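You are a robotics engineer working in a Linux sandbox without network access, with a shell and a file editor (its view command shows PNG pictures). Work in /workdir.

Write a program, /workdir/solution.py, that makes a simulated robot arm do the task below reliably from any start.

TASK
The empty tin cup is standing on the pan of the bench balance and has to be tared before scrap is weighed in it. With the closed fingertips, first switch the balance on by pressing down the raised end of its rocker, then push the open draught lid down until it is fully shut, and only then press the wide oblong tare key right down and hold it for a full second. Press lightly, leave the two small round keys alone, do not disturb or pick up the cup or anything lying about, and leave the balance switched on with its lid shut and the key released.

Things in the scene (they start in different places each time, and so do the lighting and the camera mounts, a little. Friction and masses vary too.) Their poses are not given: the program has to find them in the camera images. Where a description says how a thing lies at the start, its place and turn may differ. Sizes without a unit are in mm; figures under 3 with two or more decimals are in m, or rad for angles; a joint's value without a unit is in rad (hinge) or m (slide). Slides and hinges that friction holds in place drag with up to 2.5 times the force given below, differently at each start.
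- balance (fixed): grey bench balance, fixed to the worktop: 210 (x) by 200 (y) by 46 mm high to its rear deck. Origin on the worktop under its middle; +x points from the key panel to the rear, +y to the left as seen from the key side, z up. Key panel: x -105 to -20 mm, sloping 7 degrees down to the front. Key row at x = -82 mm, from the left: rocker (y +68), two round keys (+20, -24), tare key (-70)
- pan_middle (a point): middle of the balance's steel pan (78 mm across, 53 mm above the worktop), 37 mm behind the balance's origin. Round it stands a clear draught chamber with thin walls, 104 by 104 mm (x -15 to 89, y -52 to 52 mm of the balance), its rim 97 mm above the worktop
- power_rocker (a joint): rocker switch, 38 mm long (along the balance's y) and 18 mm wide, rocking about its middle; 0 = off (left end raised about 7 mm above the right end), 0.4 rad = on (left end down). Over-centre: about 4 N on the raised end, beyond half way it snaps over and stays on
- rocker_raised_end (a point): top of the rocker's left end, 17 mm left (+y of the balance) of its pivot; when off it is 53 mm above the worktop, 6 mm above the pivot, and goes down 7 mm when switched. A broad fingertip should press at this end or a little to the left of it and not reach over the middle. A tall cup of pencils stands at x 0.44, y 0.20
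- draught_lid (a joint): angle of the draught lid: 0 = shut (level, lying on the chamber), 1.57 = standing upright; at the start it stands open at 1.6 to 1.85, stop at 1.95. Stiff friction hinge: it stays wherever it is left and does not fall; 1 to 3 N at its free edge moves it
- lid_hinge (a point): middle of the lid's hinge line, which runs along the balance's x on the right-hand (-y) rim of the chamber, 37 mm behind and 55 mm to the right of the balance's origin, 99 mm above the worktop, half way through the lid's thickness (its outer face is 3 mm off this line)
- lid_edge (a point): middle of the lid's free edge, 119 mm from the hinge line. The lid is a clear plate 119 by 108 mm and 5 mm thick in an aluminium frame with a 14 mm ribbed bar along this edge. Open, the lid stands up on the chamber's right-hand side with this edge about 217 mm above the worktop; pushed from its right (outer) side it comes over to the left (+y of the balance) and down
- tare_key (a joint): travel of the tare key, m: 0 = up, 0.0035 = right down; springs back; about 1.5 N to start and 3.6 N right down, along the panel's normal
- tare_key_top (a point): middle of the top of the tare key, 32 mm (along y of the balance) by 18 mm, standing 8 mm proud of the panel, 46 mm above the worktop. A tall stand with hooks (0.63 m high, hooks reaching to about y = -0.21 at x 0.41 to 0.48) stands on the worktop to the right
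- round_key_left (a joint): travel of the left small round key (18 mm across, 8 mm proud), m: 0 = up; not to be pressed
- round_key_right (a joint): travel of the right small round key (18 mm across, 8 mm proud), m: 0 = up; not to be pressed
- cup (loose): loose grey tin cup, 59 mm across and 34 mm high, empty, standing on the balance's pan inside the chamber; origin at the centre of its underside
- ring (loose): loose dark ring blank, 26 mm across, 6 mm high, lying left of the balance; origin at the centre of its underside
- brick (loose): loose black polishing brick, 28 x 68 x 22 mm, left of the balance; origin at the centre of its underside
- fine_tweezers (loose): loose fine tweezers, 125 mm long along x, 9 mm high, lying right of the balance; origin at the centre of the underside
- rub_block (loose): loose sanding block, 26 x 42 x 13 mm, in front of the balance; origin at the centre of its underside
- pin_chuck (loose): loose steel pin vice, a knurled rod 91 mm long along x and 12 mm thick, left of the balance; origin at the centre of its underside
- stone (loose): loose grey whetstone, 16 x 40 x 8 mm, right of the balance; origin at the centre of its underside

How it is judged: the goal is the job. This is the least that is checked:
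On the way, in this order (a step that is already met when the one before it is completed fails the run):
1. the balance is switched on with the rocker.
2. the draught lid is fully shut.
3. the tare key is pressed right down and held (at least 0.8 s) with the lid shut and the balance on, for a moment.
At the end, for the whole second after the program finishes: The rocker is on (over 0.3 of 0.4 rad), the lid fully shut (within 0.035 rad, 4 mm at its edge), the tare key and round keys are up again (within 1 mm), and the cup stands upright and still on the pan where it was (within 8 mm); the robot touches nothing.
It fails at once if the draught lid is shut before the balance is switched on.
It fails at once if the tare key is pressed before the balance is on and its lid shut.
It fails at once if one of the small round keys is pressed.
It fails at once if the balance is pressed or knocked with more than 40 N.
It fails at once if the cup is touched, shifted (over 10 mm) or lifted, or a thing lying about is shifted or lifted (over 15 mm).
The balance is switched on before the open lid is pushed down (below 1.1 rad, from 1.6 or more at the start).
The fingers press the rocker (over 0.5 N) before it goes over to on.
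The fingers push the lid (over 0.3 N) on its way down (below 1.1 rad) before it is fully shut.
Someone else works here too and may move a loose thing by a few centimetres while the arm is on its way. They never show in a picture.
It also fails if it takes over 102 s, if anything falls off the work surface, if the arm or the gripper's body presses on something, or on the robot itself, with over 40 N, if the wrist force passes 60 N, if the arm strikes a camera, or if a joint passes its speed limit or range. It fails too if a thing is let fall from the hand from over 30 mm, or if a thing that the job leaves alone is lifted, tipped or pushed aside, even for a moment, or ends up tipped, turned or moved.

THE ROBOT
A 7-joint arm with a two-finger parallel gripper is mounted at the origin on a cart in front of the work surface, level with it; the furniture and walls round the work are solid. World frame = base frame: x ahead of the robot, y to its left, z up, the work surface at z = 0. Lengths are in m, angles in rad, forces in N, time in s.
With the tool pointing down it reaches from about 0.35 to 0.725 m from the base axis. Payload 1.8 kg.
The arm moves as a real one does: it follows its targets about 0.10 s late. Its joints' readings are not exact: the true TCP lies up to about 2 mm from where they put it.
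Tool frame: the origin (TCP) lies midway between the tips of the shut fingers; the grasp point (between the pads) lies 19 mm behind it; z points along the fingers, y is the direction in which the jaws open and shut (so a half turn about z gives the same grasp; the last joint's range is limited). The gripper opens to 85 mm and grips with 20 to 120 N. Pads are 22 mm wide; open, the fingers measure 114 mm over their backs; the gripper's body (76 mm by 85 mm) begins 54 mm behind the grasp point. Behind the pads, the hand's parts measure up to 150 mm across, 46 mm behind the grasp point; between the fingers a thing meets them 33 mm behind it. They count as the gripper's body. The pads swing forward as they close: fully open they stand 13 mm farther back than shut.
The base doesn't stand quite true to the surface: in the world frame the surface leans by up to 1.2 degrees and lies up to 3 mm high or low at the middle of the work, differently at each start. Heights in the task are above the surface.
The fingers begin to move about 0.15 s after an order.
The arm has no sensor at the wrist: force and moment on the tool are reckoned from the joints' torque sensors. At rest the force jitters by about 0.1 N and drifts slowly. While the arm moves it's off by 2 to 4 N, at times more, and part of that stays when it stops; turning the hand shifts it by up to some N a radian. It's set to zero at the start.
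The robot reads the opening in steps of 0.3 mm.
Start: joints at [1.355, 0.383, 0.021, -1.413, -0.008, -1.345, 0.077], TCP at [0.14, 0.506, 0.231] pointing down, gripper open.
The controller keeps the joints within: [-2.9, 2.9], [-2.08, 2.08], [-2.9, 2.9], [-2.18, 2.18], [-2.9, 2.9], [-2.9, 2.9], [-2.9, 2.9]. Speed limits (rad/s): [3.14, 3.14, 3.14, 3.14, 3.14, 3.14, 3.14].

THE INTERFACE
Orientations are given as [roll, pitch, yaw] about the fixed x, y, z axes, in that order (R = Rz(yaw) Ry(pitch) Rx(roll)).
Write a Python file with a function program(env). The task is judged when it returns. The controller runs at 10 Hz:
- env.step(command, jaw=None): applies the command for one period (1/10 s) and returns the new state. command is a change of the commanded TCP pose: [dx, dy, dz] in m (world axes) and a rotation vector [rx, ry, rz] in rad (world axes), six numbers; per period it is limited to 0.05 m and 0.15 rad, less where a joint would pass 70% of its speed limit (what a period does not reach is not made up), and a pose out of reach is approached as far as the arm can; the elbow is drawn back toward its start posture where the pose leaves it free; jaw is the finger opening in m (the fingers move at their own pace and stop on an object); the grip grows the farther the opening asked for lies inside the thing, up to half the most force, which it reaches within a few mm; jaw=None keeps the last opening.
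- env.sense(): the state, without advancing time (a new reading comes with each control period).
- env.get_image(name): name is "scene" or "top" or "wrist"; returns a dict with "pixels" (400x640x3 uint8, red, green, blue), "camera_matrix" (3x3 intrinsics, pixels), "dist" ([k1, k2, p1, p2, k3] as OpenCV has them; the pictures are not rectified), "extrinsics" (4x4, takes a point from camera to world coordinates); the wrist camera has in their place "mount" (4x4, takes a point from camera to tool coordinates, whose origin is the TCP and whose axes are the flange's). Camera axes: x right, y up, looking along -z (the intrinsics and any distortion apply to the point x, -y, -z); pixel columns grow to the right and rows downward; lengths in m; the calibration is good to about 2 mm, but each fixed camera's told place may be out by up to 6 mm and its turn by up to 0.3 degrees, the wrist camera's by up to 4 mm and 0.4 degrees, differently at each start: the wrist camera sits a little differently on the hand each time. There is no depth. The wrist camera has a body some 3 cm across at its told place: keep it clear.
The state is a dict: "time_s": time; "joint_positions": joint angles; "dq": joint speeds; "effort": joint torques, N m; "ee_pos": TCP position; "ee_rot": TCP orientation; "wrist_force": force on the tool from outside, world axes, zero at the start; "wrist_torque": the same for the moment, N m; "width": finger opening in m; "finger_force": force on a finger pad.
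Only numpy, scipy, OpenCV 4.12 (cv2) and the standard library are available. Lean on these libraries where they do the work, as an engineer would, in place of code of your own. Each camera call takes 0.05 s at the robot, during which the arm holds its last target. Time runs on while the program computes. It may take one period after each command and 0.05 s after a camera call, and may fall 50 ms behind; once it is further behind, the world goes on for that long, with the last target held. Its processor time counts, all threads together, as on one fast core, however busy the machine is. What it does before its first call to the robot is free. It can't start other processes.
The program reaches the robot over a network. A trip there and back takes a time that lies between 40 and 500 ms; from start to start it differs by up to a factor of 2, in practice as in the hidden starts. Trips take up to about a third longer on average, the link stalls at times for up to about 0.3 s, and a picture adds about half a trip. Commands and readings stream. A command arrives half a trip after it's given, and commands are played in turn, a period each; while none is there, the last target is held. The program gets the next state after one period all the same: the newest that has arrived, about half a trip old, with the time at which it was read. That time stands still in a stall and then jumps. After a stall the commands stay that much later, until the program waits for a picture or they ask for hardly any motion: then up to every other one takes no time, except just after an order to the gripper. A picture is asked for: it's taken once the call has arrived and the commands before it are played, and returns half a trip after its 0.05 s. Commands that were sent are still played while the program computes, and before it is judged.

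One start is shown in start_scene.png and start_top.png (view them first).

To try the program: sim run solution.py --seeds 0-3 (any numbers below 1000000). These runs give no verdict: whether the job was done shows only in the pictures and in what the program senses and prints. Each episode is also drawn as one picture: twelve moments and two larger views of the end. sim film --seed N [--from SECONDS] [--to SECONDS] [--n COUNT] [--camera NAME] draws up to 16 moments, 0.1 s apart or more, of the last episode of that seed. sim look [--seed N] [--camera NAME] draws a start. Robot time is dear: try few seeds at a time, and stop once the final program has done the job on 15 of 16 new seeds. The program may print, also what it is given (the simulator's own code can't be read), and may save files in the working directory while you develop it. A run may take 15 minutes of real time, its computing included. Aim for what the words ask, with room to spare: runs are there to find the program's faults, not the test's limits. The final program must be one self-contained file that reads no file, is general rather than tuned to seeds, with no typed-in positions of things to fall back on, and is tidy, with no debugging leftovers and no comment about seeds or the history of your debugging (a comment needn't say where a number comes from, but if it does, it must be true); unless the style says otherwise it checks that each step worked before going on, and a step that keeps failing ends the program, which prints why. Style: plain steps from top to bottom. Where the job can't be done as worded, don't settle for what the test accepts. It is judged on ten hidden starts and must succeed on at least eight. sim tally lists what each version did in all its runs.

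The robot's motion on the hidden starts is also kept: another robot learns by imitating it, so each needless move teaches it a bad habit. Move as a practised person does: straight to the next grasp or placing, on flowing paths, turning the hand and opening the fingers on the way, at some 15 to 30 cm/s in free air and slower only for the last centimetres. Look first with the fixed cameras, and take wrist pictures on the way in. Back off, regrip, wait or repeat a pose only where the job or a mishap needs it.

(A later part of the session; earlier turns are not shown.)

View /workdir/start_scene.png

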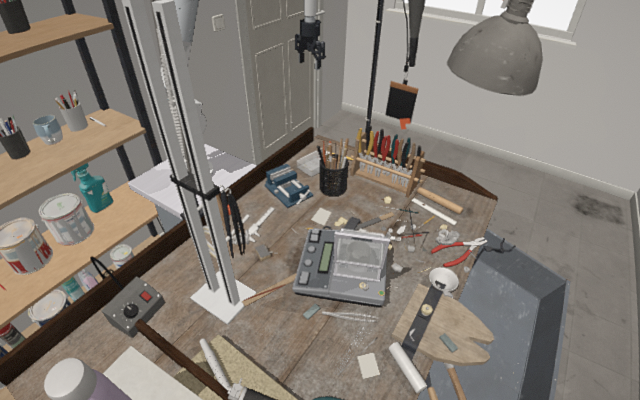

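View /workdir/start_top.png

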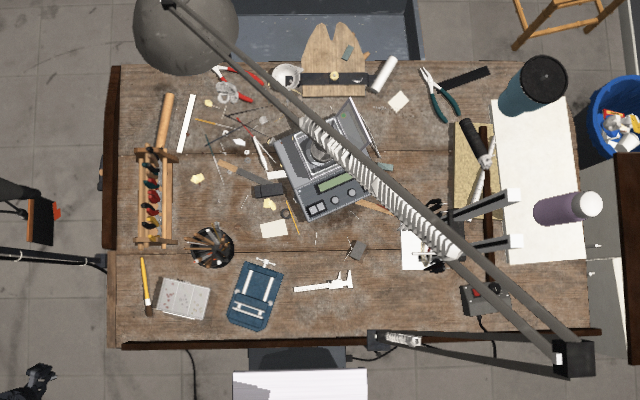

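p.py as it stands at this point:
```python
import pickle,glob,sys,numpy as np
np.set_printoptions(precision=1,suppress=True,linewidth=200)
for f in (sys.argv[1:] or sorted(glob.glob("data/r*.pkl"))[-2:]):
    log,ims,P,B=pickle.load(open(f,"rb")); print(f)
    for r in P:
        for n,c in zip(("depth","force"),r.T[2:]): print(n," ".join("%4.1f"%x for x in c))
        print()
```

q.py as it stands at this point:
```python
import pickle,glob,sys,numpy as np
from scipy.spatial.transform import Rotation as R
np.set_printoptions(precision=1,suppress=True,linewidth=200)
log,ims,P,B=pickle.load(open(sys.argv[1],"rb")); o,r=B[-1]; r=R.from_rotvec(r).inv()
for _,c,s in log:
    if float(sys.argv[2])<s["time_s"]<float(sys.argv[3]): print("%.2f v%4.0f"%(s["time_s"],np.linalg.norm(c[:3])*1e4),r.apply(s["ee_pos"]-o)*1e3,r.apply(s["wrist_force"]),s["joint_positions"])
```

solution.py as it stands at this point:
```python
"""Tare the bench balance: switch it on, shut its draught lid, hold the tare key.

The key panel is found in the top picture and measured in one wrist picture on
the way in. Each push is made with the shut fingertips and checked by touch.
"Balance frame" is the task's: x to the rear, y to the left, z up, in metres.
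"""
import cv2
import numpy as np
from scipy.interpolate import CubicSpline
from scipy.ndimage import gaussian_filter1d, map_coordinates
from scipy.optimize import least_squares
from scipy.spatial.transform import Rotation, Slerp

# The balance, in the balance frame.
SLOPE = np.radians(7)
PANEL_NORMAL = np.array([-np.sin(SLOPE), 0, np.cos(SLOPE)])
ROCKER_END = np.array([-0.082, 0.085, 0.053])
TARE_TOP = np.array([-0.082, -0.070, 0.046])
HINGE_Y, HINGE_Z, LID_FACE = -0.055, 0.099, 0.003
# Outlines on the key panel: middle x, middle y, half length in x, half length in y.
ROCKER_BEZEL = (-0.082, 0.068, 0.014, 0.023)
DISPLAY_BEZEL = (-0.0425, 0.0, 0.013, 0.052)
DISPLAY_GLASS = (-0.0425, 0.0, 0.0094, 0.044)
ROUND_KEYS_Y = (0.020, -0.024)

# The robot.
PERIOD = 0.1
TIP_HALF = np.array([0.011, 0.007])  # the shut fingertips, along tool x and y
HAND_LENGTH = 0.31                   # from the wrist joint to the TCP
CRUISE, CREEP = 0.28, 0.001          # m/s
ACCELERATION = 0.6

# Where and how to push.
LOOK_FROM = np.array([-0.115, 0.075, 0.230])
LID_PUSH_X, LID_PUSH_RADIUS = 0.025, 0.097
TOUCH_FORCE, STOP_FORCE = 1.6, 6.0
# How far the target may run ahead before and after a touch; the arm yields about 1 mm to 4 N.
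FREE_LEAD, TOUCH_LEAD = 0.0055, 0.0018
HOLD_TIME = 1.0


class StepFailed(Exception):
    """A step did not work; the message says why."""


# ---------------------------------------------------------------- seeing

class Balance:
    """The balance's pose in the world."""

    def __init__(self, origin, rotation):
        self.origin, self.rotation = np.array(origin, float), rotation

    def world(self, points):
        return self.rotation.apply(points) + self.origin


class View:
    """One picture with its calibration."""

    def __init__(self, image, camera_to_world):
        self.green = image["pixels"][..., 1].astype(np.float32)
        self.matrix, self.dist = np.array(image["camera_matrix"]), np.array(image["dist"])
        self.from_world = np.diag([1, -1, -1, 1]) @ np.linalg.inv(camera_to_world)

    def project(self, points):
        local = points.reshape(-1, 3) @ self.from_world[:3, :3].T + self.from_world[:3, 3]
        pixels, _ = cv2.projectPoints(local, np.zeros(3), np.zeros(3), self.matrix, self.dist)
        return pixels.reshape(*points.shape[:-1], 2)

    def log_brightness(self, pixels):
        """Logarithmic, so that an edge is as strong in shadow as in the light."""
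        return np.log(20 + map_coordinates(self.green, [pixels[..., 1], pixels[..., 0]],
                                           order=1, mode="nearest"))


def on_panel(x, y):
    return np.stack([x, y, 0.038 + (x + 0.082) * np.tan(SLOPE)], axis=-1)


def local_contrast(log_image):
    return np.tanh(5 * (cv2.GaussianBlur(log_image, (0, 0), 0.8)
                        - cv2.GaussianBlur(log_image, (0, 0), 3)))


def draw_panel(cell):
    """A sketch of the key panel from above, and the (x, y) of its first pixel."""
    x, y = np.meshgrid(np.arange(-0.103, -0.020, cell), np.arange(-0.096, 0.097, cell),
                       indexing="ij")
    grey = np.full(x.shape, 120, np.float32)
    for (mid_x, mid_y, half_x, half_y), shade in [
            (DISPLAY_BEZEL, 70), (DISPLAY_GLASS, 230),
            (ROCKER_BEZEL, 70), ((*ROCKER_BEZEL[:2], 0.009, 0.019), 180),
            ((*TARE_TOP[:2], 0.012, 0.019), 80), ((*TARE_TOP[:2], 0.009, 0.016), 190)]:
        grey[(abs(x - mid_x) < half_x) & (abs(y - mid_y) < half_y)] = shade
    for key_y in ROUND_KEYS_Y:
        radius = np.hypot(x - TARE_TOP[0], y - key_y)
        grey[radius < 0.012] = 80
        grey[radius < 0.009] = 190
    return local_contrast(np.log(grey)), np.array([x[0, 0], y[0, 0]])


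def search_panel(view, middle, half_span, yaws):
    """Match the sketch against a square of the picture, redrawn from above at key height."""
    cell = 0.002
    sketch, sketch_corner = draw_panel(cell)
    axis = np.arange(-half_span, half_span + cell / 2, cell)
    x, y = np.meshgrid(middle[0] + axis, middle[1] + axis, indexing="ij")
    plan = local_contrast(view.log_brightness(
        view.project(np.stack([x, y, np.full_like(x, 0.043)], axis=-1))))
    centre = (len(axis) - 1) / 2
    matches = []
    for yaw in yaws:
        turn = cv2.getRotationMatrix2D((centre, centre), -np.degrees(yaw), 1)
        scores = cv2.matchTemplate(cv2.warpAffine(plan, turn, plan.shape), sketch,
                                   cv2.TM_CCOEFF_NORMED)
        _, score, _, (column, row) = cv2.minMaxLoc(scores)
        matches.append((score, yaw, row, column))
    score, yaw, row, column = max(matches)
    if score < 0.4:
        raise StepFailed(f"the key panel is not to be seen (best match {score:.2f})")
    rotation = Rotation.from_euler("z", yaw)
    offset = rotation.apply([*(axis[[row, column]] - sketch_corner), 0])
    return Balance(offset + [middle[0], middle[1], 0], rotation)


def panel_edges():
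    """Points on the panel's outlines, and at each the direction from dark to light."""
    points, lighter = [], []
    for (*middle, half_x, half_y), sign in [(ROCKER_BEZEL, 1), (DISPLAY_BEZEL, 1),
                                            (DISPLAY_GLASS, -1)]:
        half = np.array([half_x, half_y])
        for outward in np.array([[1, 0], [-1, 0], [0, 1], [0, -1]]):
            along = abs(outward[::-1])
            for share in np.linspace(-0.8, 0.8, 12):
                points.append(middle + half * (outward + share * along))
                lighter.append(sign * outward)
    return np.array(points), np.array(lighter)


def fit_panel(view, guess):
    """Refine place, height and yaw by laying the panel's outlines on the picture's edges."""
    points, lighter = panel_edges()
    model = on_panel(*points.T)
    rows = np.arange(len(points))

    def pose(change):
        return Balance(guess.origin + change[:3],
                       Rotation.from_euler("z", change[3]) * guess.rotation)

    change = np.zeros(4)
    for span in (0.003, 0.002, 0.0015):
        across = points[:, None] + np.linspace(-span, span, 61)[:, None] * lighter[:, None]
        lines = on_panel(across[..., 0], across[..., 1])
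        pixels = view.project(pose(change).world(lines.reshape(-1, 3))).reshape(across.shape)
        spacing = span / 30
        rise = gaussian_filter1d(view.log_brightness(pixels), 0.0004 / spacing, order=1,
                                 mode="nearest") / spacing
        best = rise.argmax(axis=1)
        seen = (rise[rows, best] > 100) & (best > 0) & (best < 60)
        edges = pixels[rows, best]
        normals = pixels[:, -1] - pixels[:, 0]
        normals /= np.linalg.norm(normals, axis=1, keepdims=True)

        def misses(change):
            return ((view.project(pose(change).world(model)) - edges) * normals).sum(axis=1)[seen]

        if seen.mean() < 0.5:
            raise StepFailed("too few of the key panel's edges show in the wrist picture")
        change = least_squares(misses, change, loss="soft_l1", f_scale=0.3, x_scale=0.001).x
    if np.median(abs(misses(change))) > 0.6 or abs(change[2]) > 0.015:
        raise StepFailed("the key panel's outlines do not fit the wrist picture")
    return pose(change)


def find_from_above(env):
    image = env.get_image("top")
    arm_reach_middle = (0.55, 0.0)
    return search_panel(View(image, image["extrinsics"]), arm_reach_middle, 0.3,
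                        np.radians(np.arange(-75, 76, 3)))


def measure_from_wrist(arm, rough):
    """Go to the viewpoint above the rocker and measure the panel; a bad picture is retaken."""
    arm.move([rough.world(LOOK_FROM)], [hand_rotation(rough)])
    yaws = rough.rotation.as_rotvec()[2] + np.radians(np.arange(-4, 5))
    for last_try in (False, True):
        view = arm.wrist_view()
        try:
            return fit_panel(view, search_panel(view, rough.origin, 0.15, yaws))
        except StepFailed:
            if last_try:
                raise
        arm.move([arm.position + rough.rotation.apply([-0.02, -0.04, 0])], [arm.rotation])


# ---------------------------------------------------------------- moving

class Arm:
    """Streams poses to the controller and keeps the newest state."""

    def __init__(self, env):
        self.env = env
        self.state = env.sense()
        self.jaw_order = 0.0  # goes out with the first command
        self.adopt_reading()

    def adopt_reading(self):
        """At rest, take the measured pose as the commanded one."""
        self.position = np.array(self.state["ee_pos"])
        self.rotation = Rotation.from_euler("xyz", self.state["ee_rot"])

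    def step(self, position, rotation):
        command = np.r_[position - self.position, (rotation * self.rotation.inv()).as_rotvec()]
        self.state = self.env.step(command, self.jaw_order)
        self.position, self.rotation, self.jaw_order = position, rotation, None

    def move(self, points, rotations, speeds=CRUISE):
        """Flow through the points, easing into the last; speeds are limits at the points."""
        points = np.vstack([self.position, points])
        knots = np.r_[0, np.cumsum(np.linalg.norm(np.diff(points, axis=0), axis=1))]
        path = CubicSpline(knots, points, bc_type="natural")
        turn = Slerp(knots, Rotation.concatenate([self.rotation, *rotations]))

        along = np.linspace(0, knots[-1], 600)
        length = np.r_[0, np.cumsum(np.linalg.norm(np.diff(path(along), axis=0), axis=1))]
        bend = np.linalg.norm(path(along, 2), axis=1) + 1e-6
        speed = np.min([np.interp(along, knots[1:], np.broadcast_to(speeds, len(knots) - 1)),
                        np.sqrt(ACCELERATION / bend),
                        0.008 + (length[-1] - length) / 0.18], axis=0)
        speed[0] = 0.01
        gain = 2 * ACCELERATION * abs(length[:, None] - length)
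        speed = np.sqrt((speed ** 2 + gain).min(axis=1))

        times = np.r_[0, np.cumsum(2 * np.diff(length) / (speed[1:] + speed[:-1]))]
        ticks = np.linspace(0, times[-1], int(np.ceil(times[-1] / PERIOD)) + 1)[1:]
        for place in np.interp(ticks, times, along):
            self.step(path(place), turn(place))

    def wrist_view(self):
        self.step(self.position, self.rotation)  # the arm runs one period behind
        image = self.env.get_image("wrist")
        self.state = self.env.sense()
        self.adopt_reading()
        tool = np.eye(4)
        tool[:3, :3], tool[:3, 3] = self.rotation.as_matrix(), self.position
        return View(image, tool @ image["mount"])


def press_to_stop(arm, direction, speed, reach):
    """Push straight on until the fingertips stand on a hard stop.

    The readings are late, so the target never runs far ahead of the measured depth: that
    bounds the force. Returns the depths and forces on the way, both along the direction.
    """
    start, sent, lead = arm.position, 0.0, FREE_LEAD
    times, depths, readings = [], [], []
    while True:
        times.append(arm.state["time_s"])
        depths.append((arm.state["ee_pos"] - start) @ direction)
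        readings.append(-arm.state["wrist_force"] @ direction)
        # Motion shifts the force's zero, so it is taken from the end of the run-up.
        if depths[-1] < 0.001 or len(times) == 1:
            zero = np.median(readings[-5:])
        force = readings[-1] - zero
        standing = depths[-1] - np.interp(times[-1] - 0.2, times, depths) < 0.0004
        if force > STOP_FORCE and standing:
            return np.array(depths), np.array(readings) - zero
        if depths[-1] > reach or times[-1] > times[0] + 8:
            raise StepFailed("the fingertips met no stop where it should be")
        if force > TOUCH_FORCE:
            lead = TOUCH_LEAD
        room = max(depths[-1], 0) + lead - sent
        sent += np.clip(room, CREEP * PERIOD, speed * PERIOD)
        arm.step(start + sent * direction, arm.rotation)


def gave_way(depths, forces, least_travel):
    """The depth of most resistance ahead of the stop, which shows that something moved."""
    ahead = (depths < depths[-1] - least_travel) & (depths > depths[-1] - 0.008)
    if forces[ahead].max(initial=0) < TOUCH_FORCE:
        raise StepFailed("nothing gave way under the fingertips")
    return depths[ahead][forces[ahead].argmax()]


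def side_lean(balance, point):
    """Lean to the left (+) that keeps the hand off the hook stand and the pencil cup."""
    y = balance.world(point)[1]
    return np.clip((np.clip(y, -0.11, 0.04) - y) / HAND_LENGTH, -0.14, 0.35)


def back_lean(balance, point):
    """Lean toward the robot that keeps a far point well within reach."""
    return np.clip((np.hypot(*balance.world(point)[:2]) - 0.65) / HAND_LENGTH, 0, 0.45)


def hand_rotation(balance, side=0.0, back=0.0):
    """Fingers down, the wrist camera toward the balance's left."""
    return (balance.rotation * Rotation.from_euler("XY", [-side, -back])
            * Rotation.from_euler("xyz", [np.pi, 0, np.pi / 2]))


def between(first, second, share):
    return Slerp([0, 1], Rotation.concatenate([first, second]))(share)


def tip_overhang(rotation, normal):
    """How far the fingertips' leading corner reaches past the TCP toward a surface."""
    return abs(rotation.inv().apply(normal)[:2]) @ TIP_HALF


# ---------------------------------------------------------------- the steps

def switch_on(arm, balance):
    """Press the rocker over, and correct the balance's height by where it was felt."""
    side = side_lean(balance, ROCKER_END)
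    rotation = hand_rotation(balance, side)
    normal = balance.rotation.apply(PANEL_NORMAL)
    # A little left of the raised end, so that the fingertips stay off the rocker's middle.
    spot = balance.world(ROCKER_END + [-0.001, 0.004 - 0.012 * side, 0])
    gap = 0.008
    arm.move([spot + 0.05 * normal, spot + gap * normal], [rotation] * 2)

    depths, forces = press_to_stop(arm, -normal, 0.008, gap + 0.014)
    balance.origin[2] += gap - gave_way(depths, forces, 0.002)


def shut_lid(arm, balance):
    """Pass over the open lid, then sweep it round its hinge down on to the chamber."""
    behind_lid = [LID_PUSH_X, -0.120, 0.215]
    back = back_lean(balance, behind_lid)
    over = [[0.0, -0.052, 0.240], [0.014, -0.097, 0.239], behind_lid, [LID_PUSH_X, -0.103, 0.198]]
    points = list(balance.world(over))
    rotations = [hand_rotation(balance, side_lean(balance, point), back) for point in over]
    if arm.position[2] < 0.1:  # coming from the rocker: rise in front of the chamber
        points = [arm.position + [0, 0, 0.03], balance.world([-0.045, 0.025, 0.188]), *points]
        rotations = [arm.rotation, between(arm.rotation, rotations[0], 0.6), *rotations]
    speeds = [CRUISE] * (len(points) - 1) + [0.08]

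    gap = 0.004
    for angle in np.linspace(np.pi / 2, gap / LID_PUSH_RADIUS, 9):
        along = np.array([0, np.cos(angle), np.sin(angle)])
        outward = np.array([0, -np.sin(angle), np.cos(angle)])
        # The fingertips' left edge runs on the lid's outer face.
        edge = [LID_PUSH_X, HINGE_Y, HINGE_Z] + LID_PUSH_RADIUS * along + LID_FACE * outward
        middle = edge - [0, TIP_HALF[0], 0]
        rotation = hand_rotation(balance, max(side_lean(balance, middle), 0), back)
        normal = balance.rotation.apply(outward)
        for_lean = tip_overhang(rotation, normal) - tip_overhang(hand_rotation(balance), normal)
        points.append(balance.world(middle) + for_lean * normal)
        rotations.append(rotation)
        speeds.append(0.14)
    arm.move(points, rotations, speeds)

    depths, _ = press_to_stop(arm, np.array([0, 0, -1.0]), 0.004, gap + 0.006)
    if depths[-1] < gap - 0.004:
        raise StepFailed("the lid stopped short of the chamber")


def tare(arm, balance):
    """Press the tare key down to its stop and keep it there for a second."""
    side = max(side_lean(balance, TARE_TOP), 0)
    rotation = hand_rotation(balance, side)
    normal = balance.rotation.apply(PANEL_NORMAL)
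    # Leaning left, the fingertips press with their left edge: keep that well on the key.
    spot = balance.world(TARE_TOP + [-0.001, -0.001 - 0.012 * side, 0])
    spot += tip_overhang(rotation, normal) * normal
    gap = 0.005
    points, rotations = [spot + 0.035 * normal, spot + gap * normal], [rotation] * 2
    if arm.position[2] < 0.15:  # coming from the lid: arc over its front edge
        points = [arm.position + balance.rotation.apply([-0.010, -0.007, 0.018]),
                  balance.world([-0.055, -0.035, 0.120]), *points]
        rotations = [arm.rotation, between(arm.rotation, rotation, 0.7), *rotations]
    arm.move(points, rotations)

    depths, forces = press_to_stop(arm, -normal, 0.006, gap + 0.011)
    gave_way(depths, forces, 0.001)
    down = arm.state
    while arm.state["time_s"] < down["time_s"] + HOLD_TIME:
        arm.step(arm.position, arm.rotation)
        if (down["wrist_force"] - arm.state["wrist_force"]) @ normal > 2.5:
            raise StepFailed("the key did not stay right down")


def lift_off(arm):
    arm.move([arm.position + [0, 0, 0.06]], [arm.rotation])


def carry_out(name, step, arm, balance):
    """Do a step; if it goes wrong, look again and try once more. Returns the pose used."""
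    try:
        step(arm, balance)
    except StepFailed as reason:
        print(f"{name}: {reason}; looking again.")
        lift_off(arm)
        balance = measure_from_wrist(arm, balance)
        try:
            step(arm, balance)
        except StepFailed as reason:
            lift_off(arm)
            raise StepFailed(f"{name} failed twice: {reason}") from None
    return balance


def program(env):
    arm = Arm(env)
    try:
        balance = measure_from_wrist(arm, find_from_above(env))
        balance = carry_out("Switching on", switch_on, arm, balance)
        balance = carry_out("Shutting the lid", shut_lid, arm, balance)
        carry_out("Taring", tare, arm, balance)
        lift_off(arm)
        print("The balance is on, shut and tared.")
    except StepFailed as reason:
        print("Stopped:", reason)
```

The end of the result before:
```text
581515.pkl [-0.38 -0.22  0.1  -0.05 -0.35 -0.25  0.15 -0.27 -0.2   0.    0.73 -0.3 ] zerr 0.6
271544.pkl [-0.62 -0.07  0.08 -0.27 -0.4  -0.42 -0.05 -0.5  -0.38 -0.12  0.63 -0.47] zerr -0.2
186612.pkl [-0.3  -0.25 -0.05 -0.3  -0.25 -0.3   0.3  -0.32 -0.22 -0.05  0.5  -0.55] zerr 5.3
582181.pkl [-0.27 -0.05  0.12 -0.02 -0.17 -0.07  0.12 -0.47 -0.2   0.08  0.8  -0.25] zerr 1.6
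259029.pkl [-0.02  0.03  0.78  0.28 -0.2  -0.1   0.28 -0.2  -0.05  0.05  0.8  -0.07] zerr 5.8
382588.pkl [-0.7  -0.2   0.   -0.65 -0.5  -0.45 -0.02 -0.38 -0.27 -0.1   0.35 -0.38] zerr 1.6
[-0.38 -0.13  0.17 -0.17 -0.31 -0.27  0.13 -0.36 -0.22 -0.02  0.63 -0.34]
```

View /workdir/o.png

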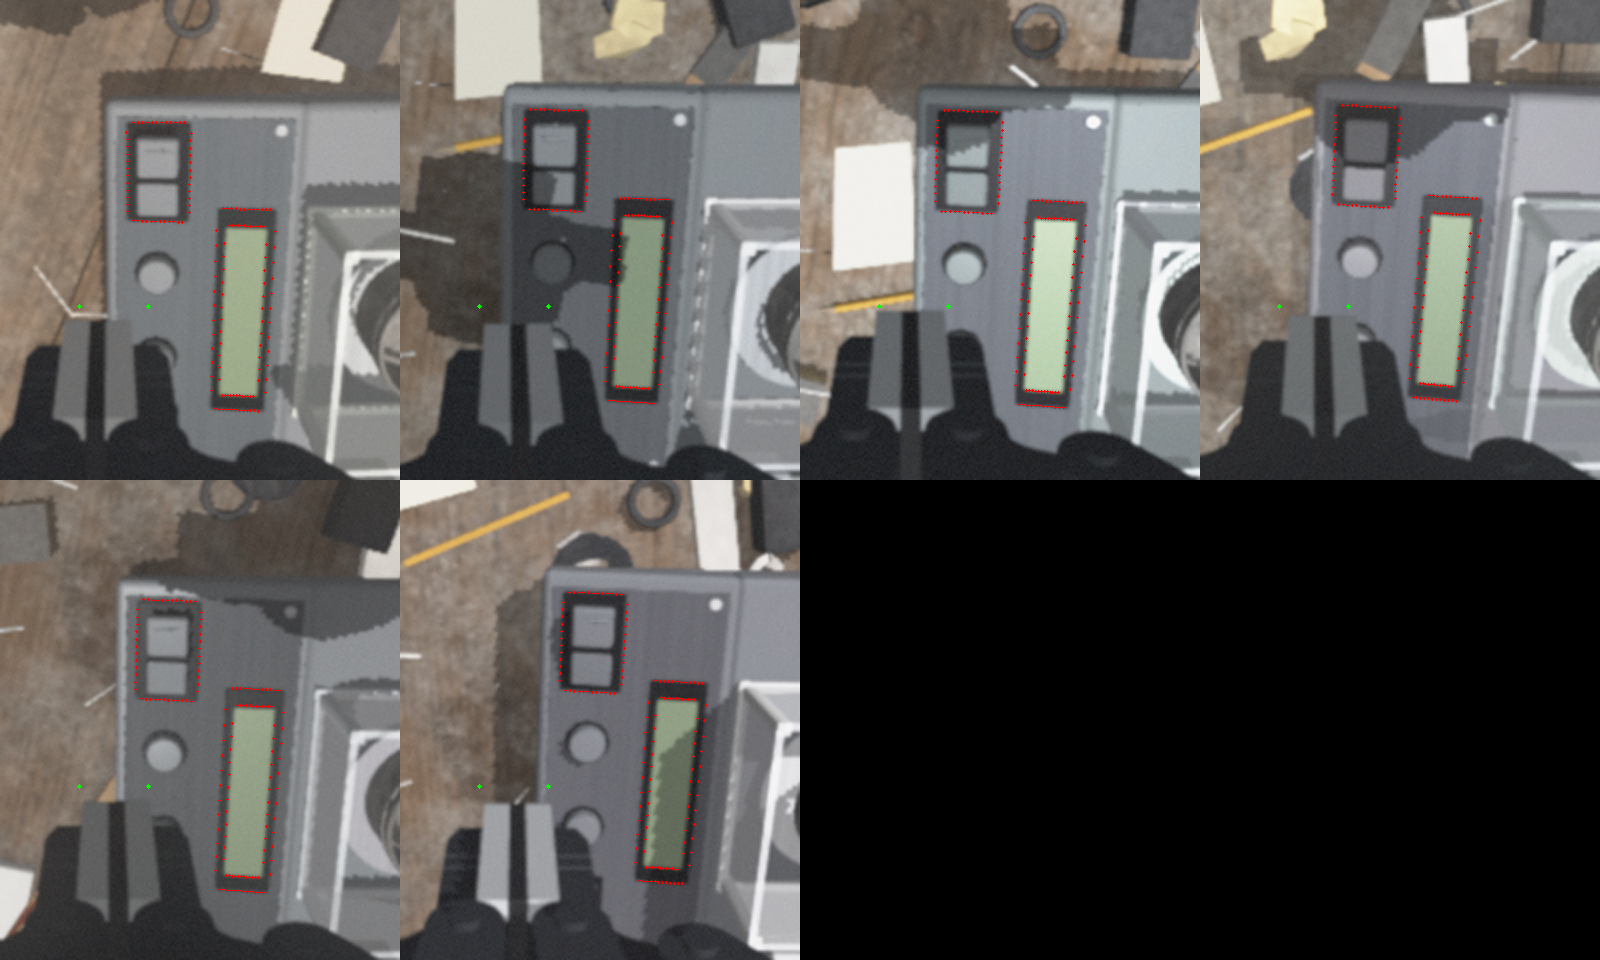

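```bash
cd /workdir; python3 - <<'E'
s=open('solution.py').read()
def rep(a,b):
    global s
    assert s.count(a)==1,a
    s=s.replace(a,b)
rep('''def on_panel(x, y):
    return np.stack([x, y, 0.038 + (x + 0.082) * np.tan(SLOPE)], axis=-1)''','''def on_panel(x, y):
    """Points of the sloping plane in which the panel's outlines are seen."""
    return np.stack([x, y, OUTLINE_Z + (x - TARE_TOP[0]) * np.tan(SLOPE)], axis=-1)''')
rep('''ROUND_KEYS_Y =''','''OUTLINE_Z = 0.040  # their height at the key row
ROUND_KEYS_Y =''')
rep('''def press_to_stop(arm, direction, speed, reach):
    """Push straight on until the fingertips stand on a hard stop.
''','''def press(arm, direction, speed, reach, snaps=False):
    """Push straight on to a hard stop or, for a thing that snaps, until well past the snap.
''')
rep('''        force = readings[-1] - zero
        standing = depths[-1] - np.interp(times[-1] - 0.2, times, depths) < 0.0004
        if force > STOP_FORCE and standing:
            return np.array(depths), np.array(readings) - zero
''','''        forces = np.where(np.array(depths) > 0, np.array(readings) - zero, 0)
        standing = depths[-1] - np.interp(times[-1] - 0.2, times, depths) < 0.0004
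        snapped = forces.max() > SNAP_FORCE and depths[-1] > depths[forces.argmax()] + 0.004
        if (standing and forces[-1] > STOP_FORCE) or (snaps and snapped):
            return np.array(depths), forces
''')
rep("        if force > TOUCH_FORCE:","        if forces[-1] > TOUCH_FORCE:")
rep("TOUCH_FORCE, STOP_FORCE = 1.6, 6.0","TOUCH_FORCE, SNAP_FORCE, STOP_FORCE = 1.6, 3.2, 6.0")
rep("FREE_LEAD, TOUCH_LEAD = 0.0055, 0.0018","FREE_LEAD, TOUCH_LEAD = 0.0055, 0.002")
rep("ahead of the stop, which shows","ahead of a push's end, which shows")
rep("[-0.001, 0.004 - 0.012 * side, 0])\n    gap = 0.008","[-0.001, 0.002 - 0.018 * side, 0])\n    gap = 0.007")
rep("press_to_stop(arm, -normal, 0.008, gap + 0.014)","press(arm, -normal, 0.008, gap + 0.014, snaps=True)")
rep("press_to_stop(arm, np.array","press(arm, np.array")
rep('''press_to_stop(arm, -normal, 0.006, gap + 0.011)
    gave_way(depths, forces, 0.001)
''','''press(arm, -normal, 0.006, gap + 0.011)
    if depths[-1] < gap - 0.001:
        raise StepFailed("the fingertips stopped above the key")
    if depths[-1] > gap + TARE_TRAVEL + 0.003:  # so deep a stop might be the panel beside the key
        gave_way(depths, forces, 0.001)
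''')
rep("HINGE_Y, HINGE_Z","TARE_TRAVEL = 0.0035\nHINGE_Y, HINGE_Z") if False else None
rep("HINGE_Y, HINGE_Z, LID_FACE =","TARE_TRAVEL = 0.0035\nHINGE_Y, HINGE_Z, LID_FACE =")
open('solution.py','w').write(s)
h=open('hook.py').read().replace("press_to_stop","press").replace("v,reach)","v,reach,**k)")
open('hook.py','w').write(h)
E
cat solution.py hook.py > dev.py; sim run dev.py --seeds 8,15,3,20 | grep -v drawn
```

```text
seed 8: ran (20.68 s, 0.22 s of it while the program computed)
  peaks (forces smoothed over 0.04 s; joint_speed as a share of its limit): {'wrist_N': 12.0, 'joint_speed': 0.33}
  printed:
    pose [0.6098 0.0507 0.0014] [ 0.   0.  20.3]
    press t 5.5-7.3 stop 11.6 force -1.7
      gave way at 7.5, 4.5 N
    press t 11.0-13.2 stop 5.1 force 6.7
    press t 14.8-17.1 stop 9.1 force 6.3
    The balance is on, shut and tared.
    z after 0.0009
    data/r1799218190354711107.pkl
seed 15: ran (22.2 s, 0.08 s of it while the program computed)
  peaks (forces smoothed over 0.04 s; joint_speed as a share of its limit): {'wrist_N': 14.33, 'joint_speed': 0.28}
  printed:
    pose [ 0.564  -0.0483  0.0011] [  0.    0.  -44.1]
    press t 5.4-8.1 stop 12.7 force 3.0
      gave way at 8.7, 4.5 N
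    press t 11.8-14.3 stop 4.7 force 7.3
    press t 15.9-18.5 stop 10.6 force 11.1
    The balance is on, shut and tared.
    z after -0.0006
    data/r1799218194700304889.pkl
seed 3: ran (20.82 s, 0.13 s of it while the program computed)
  peaks (forces smoothed over 0.04 s; joint_speed as a share of its limit): {'wrist_N': 11.77, 'joint_speed': 0.26}
  printed:
    pose [ 5.993e-01 -2.090e-02  2.000e-04] [  0.    0.  -13.5]
    press t 5.3-7.6 stop 11.4 force 0.7
      gave way at 7.3, 5.9 N
    press t 11.3-12.9 stop 2.9 force 6.6
    press t 14.5-17.2 stop 10.6 force 7.7
    The balance is on, shut and tared.
    z after -0.0
    data/r1799218190619482455.pkl
seed 20: ran (21.87 s, 0.11 s of it while the program computed)
  peaks (forces smoothed over 0.04 s; joint_speed as a share of its limit): {'wrist_N': 16.33, 'joint_speed': 0.34}
  printed:
    pose [ 0.5392 -0.0287  0.0037] [  0.    0.  -11.8]
    press t 5.9-8.8 stop 14.6 force -1.6
      gave way at 10.4, 3.3 N
    press t 12.5-14.2 stop 2.2 force 6.2
    press t 15.8-18.1 stop 7.7 force 11.0
    The balance is on, shut and tared.
    z after 0.0003
    data/r1799218192705058603.pkl
4 run
```

```bash
cd /workdir; python3 p.py data/r1799218194700304889.pkl data/r1799218192705058603.pkl data/r1799218190354711107.pkl; python3 q.py data/r1799218194700304889.pkl 7.3 9; python3 q.py data/r1799218192705058603.pkl 8.3 15; sim film --seed 15 --from 5.5 --to 9.1 --n 16 --camera wrist
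```

```text
data/r1799218194700304889.pkl
depth -19.3 -11.7 -6.3 -3.3 -1.6 -0.4  0.6  1.1  2.0  2.8  3.6  4.7  5.3  5.3  5.3  7.7  7.9  8.0  8.7  9.5 10.2 11.1 12.0 12.1 12.3 12.4 12.6 12.7
force  0.0  0.0  0.0  0.0  0.0  0.0  0.0  0.1  0.3  0.4  0.2  0.1 -0.1 -0.1 -0.1  0.7  3.3  4.3  4.5  3.8  2.4  0.5  0.7  0.8  0.7  1.2  2.0  3.0

depth -35.8 -25.3 -14.7 -7.8 -4.2 -2.1 -1.0 -0.3  0.1  0.6  1.0  1.5  2.0  2.4  2.9  3.2  3.5  4.0  4.3  4.5  4.5  4.6  4.6  4.7  4.7  4.7
force  0.0  0.0  0.0  0.0  0.0  0.0  0.0  0.0  0.4  0.2 -0.1 -0.4 -0.1 -0.1  0.1 -0.4 -0.6 -0.4 -0.6  0.8  1.6  3.5  4.3  5.2  6.0  7.3

depth -23.6 -14.6 -8.1 -4.5 -2.0 -0.8 -0.2  0.6  1.3  2.0  2.4  3.1  3.8  4.3  4.9  5.6  5.9  6.7  7.1  7.6  8.4  8.9  9.6 10.2 10.4 10.6 10.6
force  0.0  0.0  0.0  0.0  0.0  0.0  0.0 -0.2  0.3  0.6  0.6  0.2  0.1  0.0 -0.2 -0.3 -0.4 -0.2  1.0  1.4  2.0  2.5  3.1  4.3  6.4 10.4 11.1

data/r1799218192705058603.pkl
depth -41.6 -23.1 -14.5 -10.5 -6.3 -3.1 -1.8 -0.7  0.4  1.3  2.1  2.8  3.1  4.5  5.1  5.4  5.7  6.3  7.2  7.8  8.4  9.0  9.6 10.2 10.4 11.1 12.1 12.9 14.1 14.6
force  0.0  0.0  0.0  0.0  0.0  0.0  0.0  0.0 -0.5 -0.2 -0.7 -0.6 -0.4 -0.6 -0.6 -0.7 -0.4 -1.2 -1.3 -1.0 -1.0 -1.2 -1.3  0.8  3.3  2.8  1.6 -0.4 -1.6 -1.6

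depth -44.8 -35.6 -28.2 -11.0 -6.0 -3.5 -1.7 -0.5 -0.1  0.3  0.6  0.8  1.3  1.8  2.0  2.1  2.1  2.2
force  0.0  0.0  0.0  0.0  0.0  0.0  0.0  0.0  0.0 -0.2  0.2  0.3  0.8  0.7  1.5  2.5  4.2  6.2

depth -46.9 -38.5 -21.7 -14.3 -7.7 -4.5 -1.4 -0.6  0.2  0.9  1.0  2.1  2.7  3.3  3.8  4.2  4.8  5.5  6.0  6.6  7.1  7.5  7.6  7.7
force  0.0  0.0  0.0  0.0  0.0  0.0  0.0  0.0  0.2  0.0  0.1 -0.3 -0.2 -0.5  0.7  1.2  1.6  1.8  2.1  2.6  3.0  5.1  9.0 11.0

data/r1799218190354711107.pkl
depth -13.2 -7.3 -3.7 -1.7 -0.6  0.3  1.1  1.7  2.7  3.7  4.4  5.3  5.9  6.8  7.3  7.5  8.3  9.7 11.6
force  0.0  0.0  0.0  0.0  0.0  0.5  0.5  0.5  0.4  0.3  0.6  0.3  0.1  0.1  1.9  4.5  4.1  2.3 -1.7

depth -16.7 -11.9 -11.9 -2.3 -0.7 -0.4  0.1  0.5  0.9  1.3  1.7  2.1  2.5  2.9  3.2  3.7  4.1  4.5  4.8  4.9  5.0  5.0  5.1
force  0.0  0.0  0.0  0.0  0.0  0.0 -0.6 -0.5  0.0  0.1  0.0 -0.0  0.3  0.5  0.9  0.9  0.9  1.1  1.0  2.4  4.0  5.4  6.7

depth -15.3 -7.5 -4.1 -1.8 -0.5  0.2  0.7  1.5  2.1  2.7  3.3  3.9  4.5  5.2  5.5  6.0  6.7  7.2  7.8  8.6  9.0  9.0  9.1  9.1
force  0.0  0.0  0.0  0.0  0.0  0.2  0.0  0.0 -0.2 -0.5 -0.6  0.0 -0.6 -0.6  0.8  1.4  1.8  2.2  2.4  2.8  3.9  4.4  5.3  6.3

7.38 v   1 [-81.9  88.9  51.5] [ 0.7 -0.4  5. ] [ 0.2  0.6 -0.  -1.6  0.1 -0.9 -0.7]
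7.47 v   1 [-81.9  88.3  50.7] [ 0.9 -0.5  3.2] [ 0.2  0.6 -0.  -1.6  0.1 -0.9 -0.7]
7.58 v   8 [-81.7  87.3  49.8] [ 0.5 -0.3  3.3] [ 0.2  0.6 -0.  -1.6  0.1 -0.9 -0.7]
7.68 v   8 [-81.8  87.6  49.6] [ 0.3 -0.3  3.4] [ 0.2  0.6 -0.  -1.6  0.1 -0.9 -0.7]
7.79 v   3 [-81.8  87.7  49.4] [ 0.2 -0.6  3.3] [ 0.2  0.6 -0.  -1.6  0.1 -0.9 -0.7]
7.88 v   2 [-81.8  87.7  49.3] [ 0.2 -0.5  3.9] [ 0.2  0.6 -0.  -1.6  0.1 -0.9 -0.7]
7.98 v   1 [-81.7  87.7  49.2] [-0.2 -0.9  4.5] [ 0.2  0.6 -0.  -1.6  0.1 -0.9 -0.7]
8.07 v   1 [-81.7  87.7  49.1] [-0.4 -1.1  5.6] [ 0.2  0.6 -0.  -1.6  0.1 -0.9 -0.7]
8.18 v  39 [-81.7  87.7  48.9] [-1.  -1.9  7.8] [ 0.2  0.6 -0.  -1.6  0.1 -0.9 -0.7]
8.27 v  98 [-81.6  87.7  48.8] [-1.7 -2.4 10.2] [ 0.2  0.6 -0.  -1.6  0.1 -0.9 -0.7]
8.36 v 157 [-81.6  87.7  48.7] [-2.  -2.7 11.8] [ 0.2  0.6 -0.  -1.6  0.1 -0.9 -0.7]
8.46 v 216 [-81.6  87.7  48.7] [-2.4 -3.1 13.1] [ 0.2  0.6 -0.  -1.6  0.1 -0.9 -0.7]
8.55 v 268 [-81.5  87.7  48.6] [-2.5 -3.5 14.2] [ 0.2  0.6 -0.  -1.6  0.1 -0.9 -0.7]
8.64 v 277 [-81.5  87.7  48.6] [-2.8 -3.6 15. ] [ 0.2  0.6 -0.  -1.6  0.1 -0.9 -0.7]
8.78 v 277 [-81.9  87.6  49.5] [1.4 0.1 2.9] [ 0.2  0.6 -0.  -1.6  0.1 -0.9 -0.7]
8.89 v 277 [-84.3  86.1  58. ] [-0.1 -0.4  0.1] [ 0.2  0.6 -0.  -1.6  0.1 -0.9 -0.7]
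8.98 v 277 [-83.   86.2  73.2] [ 1.3 -0.4  0.3] [ 0.2  0.6 -0.  -1.6  0.1 -0.9 -0.7]
8.39 v   1 [-82.4  88.9  52.3] [-2.1 -0.   5.8] [ 0.2  0.5 -0.1 -1.8  0.2 -0.8 -1.3]
8.49 v   1 [-82.3  89.1  51.3] [-1.5  0.4  4.6] [ 0.2  0.5 -0.1 -1.8  0.2 -0.8 -1.3]
8.57 v   1 [-82.2  89.3  50.5] [-0.7  1.   2.7] [ 0.2  0.5 -0.1 -1.8  0.2 -0.8 -1.3]
8.68 v   1 [-82.3  87.8  49.4] [-0.7 -0.3  1.5] [ 0.2  0.5 -0.1 -1.8  0.2 -0.8 -1.3]
8.79 v   1 [-82.3  88.2  48.8] [-0.5 -0.   1.6] [ 0.2  0.5 -0.1 -1.8  0.2 -0.8 -1.3]
8.89 v  39 [-82.1  88.2  48.4] [-0.7 -0.5  1.6] [ 0.2  0.5 -0.1 -1.8  0.2 -0.8 -1.3]
8.99 v  98 [-82.   88.2  48.1] [-0.9 -0.9  1.9] [ 0.2  0.5 -0.1 -1.8  0.2 -0.8 -1.3]
9.07 v 157 [-82.   88.2  48. ] [-1.  -1.   2.4] [ 0.2  0.5 -0.1 -1.8  0.2 -0.8 -1.3]
9.19 v 216 [-82.   88.2  47.8] [-1.4 -0.9  3.4] [ 0.2  0.5 -0.  -1.8  0.2 -0.8 -1.3]
9.28 v 268 [-82.   88.2  47.8] [-1.5 -1.   4.3] [ 0.2  0.5 -0.  -1.8  0.2 -0.8 -1.3]
9.37 v 277 [-81.9  88.2  47.7] [-1.8 -1.2  5.4] [ 0.2  0.5 -0.  -1.8  0.2 -0.8 -1.3]
9.44 v 277 [-81.9  88.2  47.7] [-1.8 -1.1  5.8] [ 0.2  0.5 -0.  -1.8  0.2 -0.8 -1.3]
9.59 v 277 [-83.9  88.4  51.1] [ 0.3  0.2 -0.6] [ 0.2  0.5 -0.  -1.8  0.2 -0.8 -1.3]
9.68 v 277 [-85.6  87.5  61.3] [ 0.5 -0.  -0.2] [ 0.2  0.5 -0.  -1.8  0.2 -0.8 -1.3]
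9.78 v 277 [-84.6  87.7  78.2] [-1.5 -0.1 -0.2] [ 0.2  0.4 -0.  -1.8  0.1 -0.9 -1.3]
9.88 v 277 [-82.1  84.2  99.6] [-2.3  0.6  0.3] [ 0.2  0.4 -0.  -1.8  0.1 -0.9 -1.3]
9.99 v 273 [-77.   77.8 125.3] [-1.8  2.2 -0.2] [ 0.2  0.4 -0.1 -1.7  0.1 -1.  -1.3]
10.09 v 226 [-68.1  61.9 147.6] [-1.3  0.5  1. ] [ 0.2  0.4 -0.1 -1.7  0.1 -1.1 -1.3]
10.18 v 181 [-59.1  47.  166.1] [-1.1  2.  -0.5] [ 0.1  0.4 -0.1 -1.6  0.1 -1.1 -1.3]
10.26 v 165 [-50.9  34.3 180.3] [-0.9  0.4  0.7] [ 0.1  0.4 -0.1 -1.6  0.1 -1.2 -1.3]
10.37 v 137 [-37.5  15.  201.4] [-0.7  1.   2. ] [ 0.1  0.4 -0.1 -1.5  0.1 -1.2 -1.4]
10.46 v 103 [-25.7  -1.9 216.2] [-2.4  2.  -0. ] [ 0.1  0.4 -0.1 -1.5  0.1 -1.3 -1.4]
10.58 v  95 [ -9.  -27.8 232.2] [0.2 1.6 0. ] [ 0.   0.4 -0.1 -1.4  0.  -1.3 -1.4]
10.69 v 120 [  1.5 -54.4 240.6] [-0.6  2.1  1.2] [-0.   0.4 -0.1 -1.3  0.  -1.4 -1.5]
10.78 v  91 [  7.5 -75.6 242.9] [-2.1  0.6  1.6] [-0.1  0.4 -0.1 -1.3  0.  -1.4 -1.5]
10.89 v  92 [ 12.5 -92.4 239.1] [-2.4  1.7  1.1] [-0.1  0.4 -0.1 -1.3 -0.  -1.4 -1.5]
10.97 v 110 [  16.5 -104.6  234.5] [-2.1 -0.2  0.9] [-0.1  0.5 -0.1 -1.3 -0.  -1.4 -1.5]
11.06 v 131 [  21.9 -113.2  228.1] [-3.2 -1.3  0.9] [-0.1  0.5 -0.1 -1.3 -0.1 -1.4 -1.5]
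11.19 v 139 [  26.  -118.5  216.7] [-1.7  0.1  1.6] [-0.1  0.5 -0.1 -1.3 -0.1 -1.3 -1.5]
11.28 v 139 [  26.2 -117.   209.5] [-1.6 -0.1  1.8] [-0.1  0.5 -0.1 -1.3 -0.1 -1.3 -1.5]
11.38 v 139 [  25.5 -106.8  201.3] [-0.2  0.4  0.8] [-0.1  0.5 -0.1 -1.4 -0.1 -1.3 -1.5]
11.47 v 139 [ 25.2 -98.9 197.6] [-0.3 -0.6 -0. ] [-0.1  0.5 -0.1 -1.4 -0.  -1.3 -1.5]
11.54 v 139 [ 25.  -93.3 195.8] [-0.8 -0.5  0.8] [-0.1  0.5 -0.1 -1.4 -0.  -1.3 -1.5]
11.69 v 139 [ 25.  -82.1 194.1] [-0.6 -0.8 -0.4] [-0.1  0.5 -0.  -1.4 -0.  -1.3 -1.5]
11.78 v 139 [ 24.7 -77.6 194.6] [-1.  -3.  -2.1] [-0.1  0.5 -0.  -1.4 -0.  -1.3 -1.5]
11.82 v 139 [ 24.7 -75.3 194.7] [-0.6 -4.9  0.4] [-0.1  0.5 -0.  -1.4 -0.  -1.3 -1.5]
11.97 v 137 [ 24.7 -44.2 192.9] [-1.2 -3.7 -1.8] [-0.1  0.5 -0.  -1.4  0.  -1.3 -1.4]
12.07 v  97 [ 24.5 -31.3 190.4] [-2.2 -4.7  0.3] [-0.   0.5 -0.  -1.4 -0.  -1.3 -1.4]
12.14 v  56 [ 24.6 -20.  185.4] [-1.4 -4.5  0.5] [-0.   0.5 -0.  -1.4  0.  -1.3 -1.4]
12.28 v  32 [ 24.7  -2.5 173.7] [-1.9 -4.   1.7] [ 0.   0.5 -0.  -1.4  0.  -1.2 -1.4]
12.37 v  19 [ 24.8   7.2 164.2] [-2.2 -2.8  3.3] [ 0.   0.5 -0.  -1.4  0.  -1.2 -1.3]
12.48 v  11 [ 24.9  17.3 150.8] [-2.5 -2.2  1.1] [ 0.   0.5  0.  -1.4  0.  -1.2 -1.3]
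12.56 v   4 [ 25.   22.3 141.6] [-2.2 -1.4  2.9] [ 0.   0.5  0.  -1.4 -0.  -1.2 -1.3]
12.62 v   4 [ 25.1  25.4 134.2] [-1.1 -1.6  2.6] [ 0.   0.6  0.  -1.4 -0.  -1.2 -1.3]
12.79 v   4 [ 25.3  30.  117. ] [-1.1 -1.   3.2] [ 0.1  0.6  0.  -1.5 -0.  -1.1 -1.3]
12.89 v   4 [ 25.4  30.7 112. ] [ 0.1 -1.6  2.9] [ 0.1  0.6  0.  -1.5 -0.  -1.1 -1.3]
12.97 v   4 [ 25.4  31.  109.5] [-1.  -1.5  2.3] [ 0.1  0.6  0.  -1.5 -0.  -1.1 -1.3]
13.07 v   4 [ 25.4  31.1 107.7] [-1.2 -1.   3. ] [ 0.1  0.6  0.  -1.5 -0.  -1.1 -1.3]
13.19 v   4 [ 25.5  31.1 106.5] [-1.7 -1.1  2.8] [ 0.1  0.6  0.  -1.5 -0.  -1.1 -1.3]
13.28 v   4 [ 25.5  31.1 106.1] [-1.5 -1.   2.9] [ 0.1  0.6  0.  -1.5 -0.  -1.1 -1.3]
13.38 v   4 [ 25.5  31.1 105.7] [-1.8 -0.6  2.7] [ 0.1  0.6  0.  -1.5 -0.  -1.1 -1.3]
13.48 v   4 [ 25.5  31.1 105.3] [-1.3 -0.4  3.1] [ 0.1  0.6  0.  -1.5 -0.  -1.1 -1.3]
13.54 v   4 [ 25.5  31.2 105.2] [-1.2 -0.4  3.2] [ 0.1  0.6  0.  -1.5 -0.  -1.1 -1.3]
13.67 v   4 [ 25.4  31.2 104.7] [-1.3 -0.3  3.7] [ 0.1  0.6  0.  -1.5 -0.  -1.1 -1.3]
13.78 v   4 [ 25.4  31.2 104.2] [-0.7 -0.2  3.6] [ 0.1  0.6  0.  -1.5 -0.  -1.1 -1.3]
13.87 v   4 [ 25.4  31.2 104. ] [-0.8 -0.   4.5] [ 0.   0.6  0.  -1.5 -0.  -1.1 -1.3]
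13.93 v   4 [ 25.4  31.2 103.9] [-1.1 -0.   5.4] [ 0.   0.6  0.  -1.5 -0.  -1.1 -1.3]
14.03 v   1 [ 25.4  31.2 103.9] [-1.7 -0.1  7.2] [ 0.   0.6  0.  -1.5 -0.  -1.1 -1.3]
14.18 v   1 [ 25.5  31.2 103.8] [-2.2  0.2  9.1] [ 0.   0.6  0.  -1.5 -0.  -1.1 -1.3]
14.28 v  40 [ 25.5  31.2 103.8] [-2.3  0.5 10.3] [ 0.   0.6  0.  -1.5 -0.  -1.1 -1.3]
14.39 v  99 [ 25.5  31.2 103.8] [-2.4  0.4 11.3] [ 0.   0.6  0.  -1.5 -0.  -1.1 -1.3]
14.48 v 153 [ 25.5  31.2 103.7] [-2.4  0.7 12. ] [ 0.   0.6  0.  -1.5 -0.  -1.1 -1.3]
14.55 v 175 [ 25.5  31.2 103.7] [-2.5  0.7 12.5] [ 0.   0.6  0.  -1.5 -0.  -1.1 -1.3]
14.65 v 198 [ 25.5  31.2 103.7] [-2.4  0.8 13.9] [ 0.   0.6  0.  -1.5 -0.  -1.1 -1.3]
14.75 v 234 [ 25.5  31.2 103.7] [-2.4  0.9 13.9] [ 0.   0.6  0.  -1.5 -0.  -1.1 -1.3]
14.86 v 275 [ 25.5  31.2 103.7] [-2.5  1.  14.8] [ 0.   0.6  0.  -1.5 -0.  -1.1 -1.3]
14.96 v 245 [ 25.3  31.2 103.9] [2.1 0.7 4.5] [ 0.   0.6  0.  -1.5 -0.  -1.1 -1.3]
picture: /workdir/pics/part_2_15.png
```

View /workdir/pics/part_2_15.png

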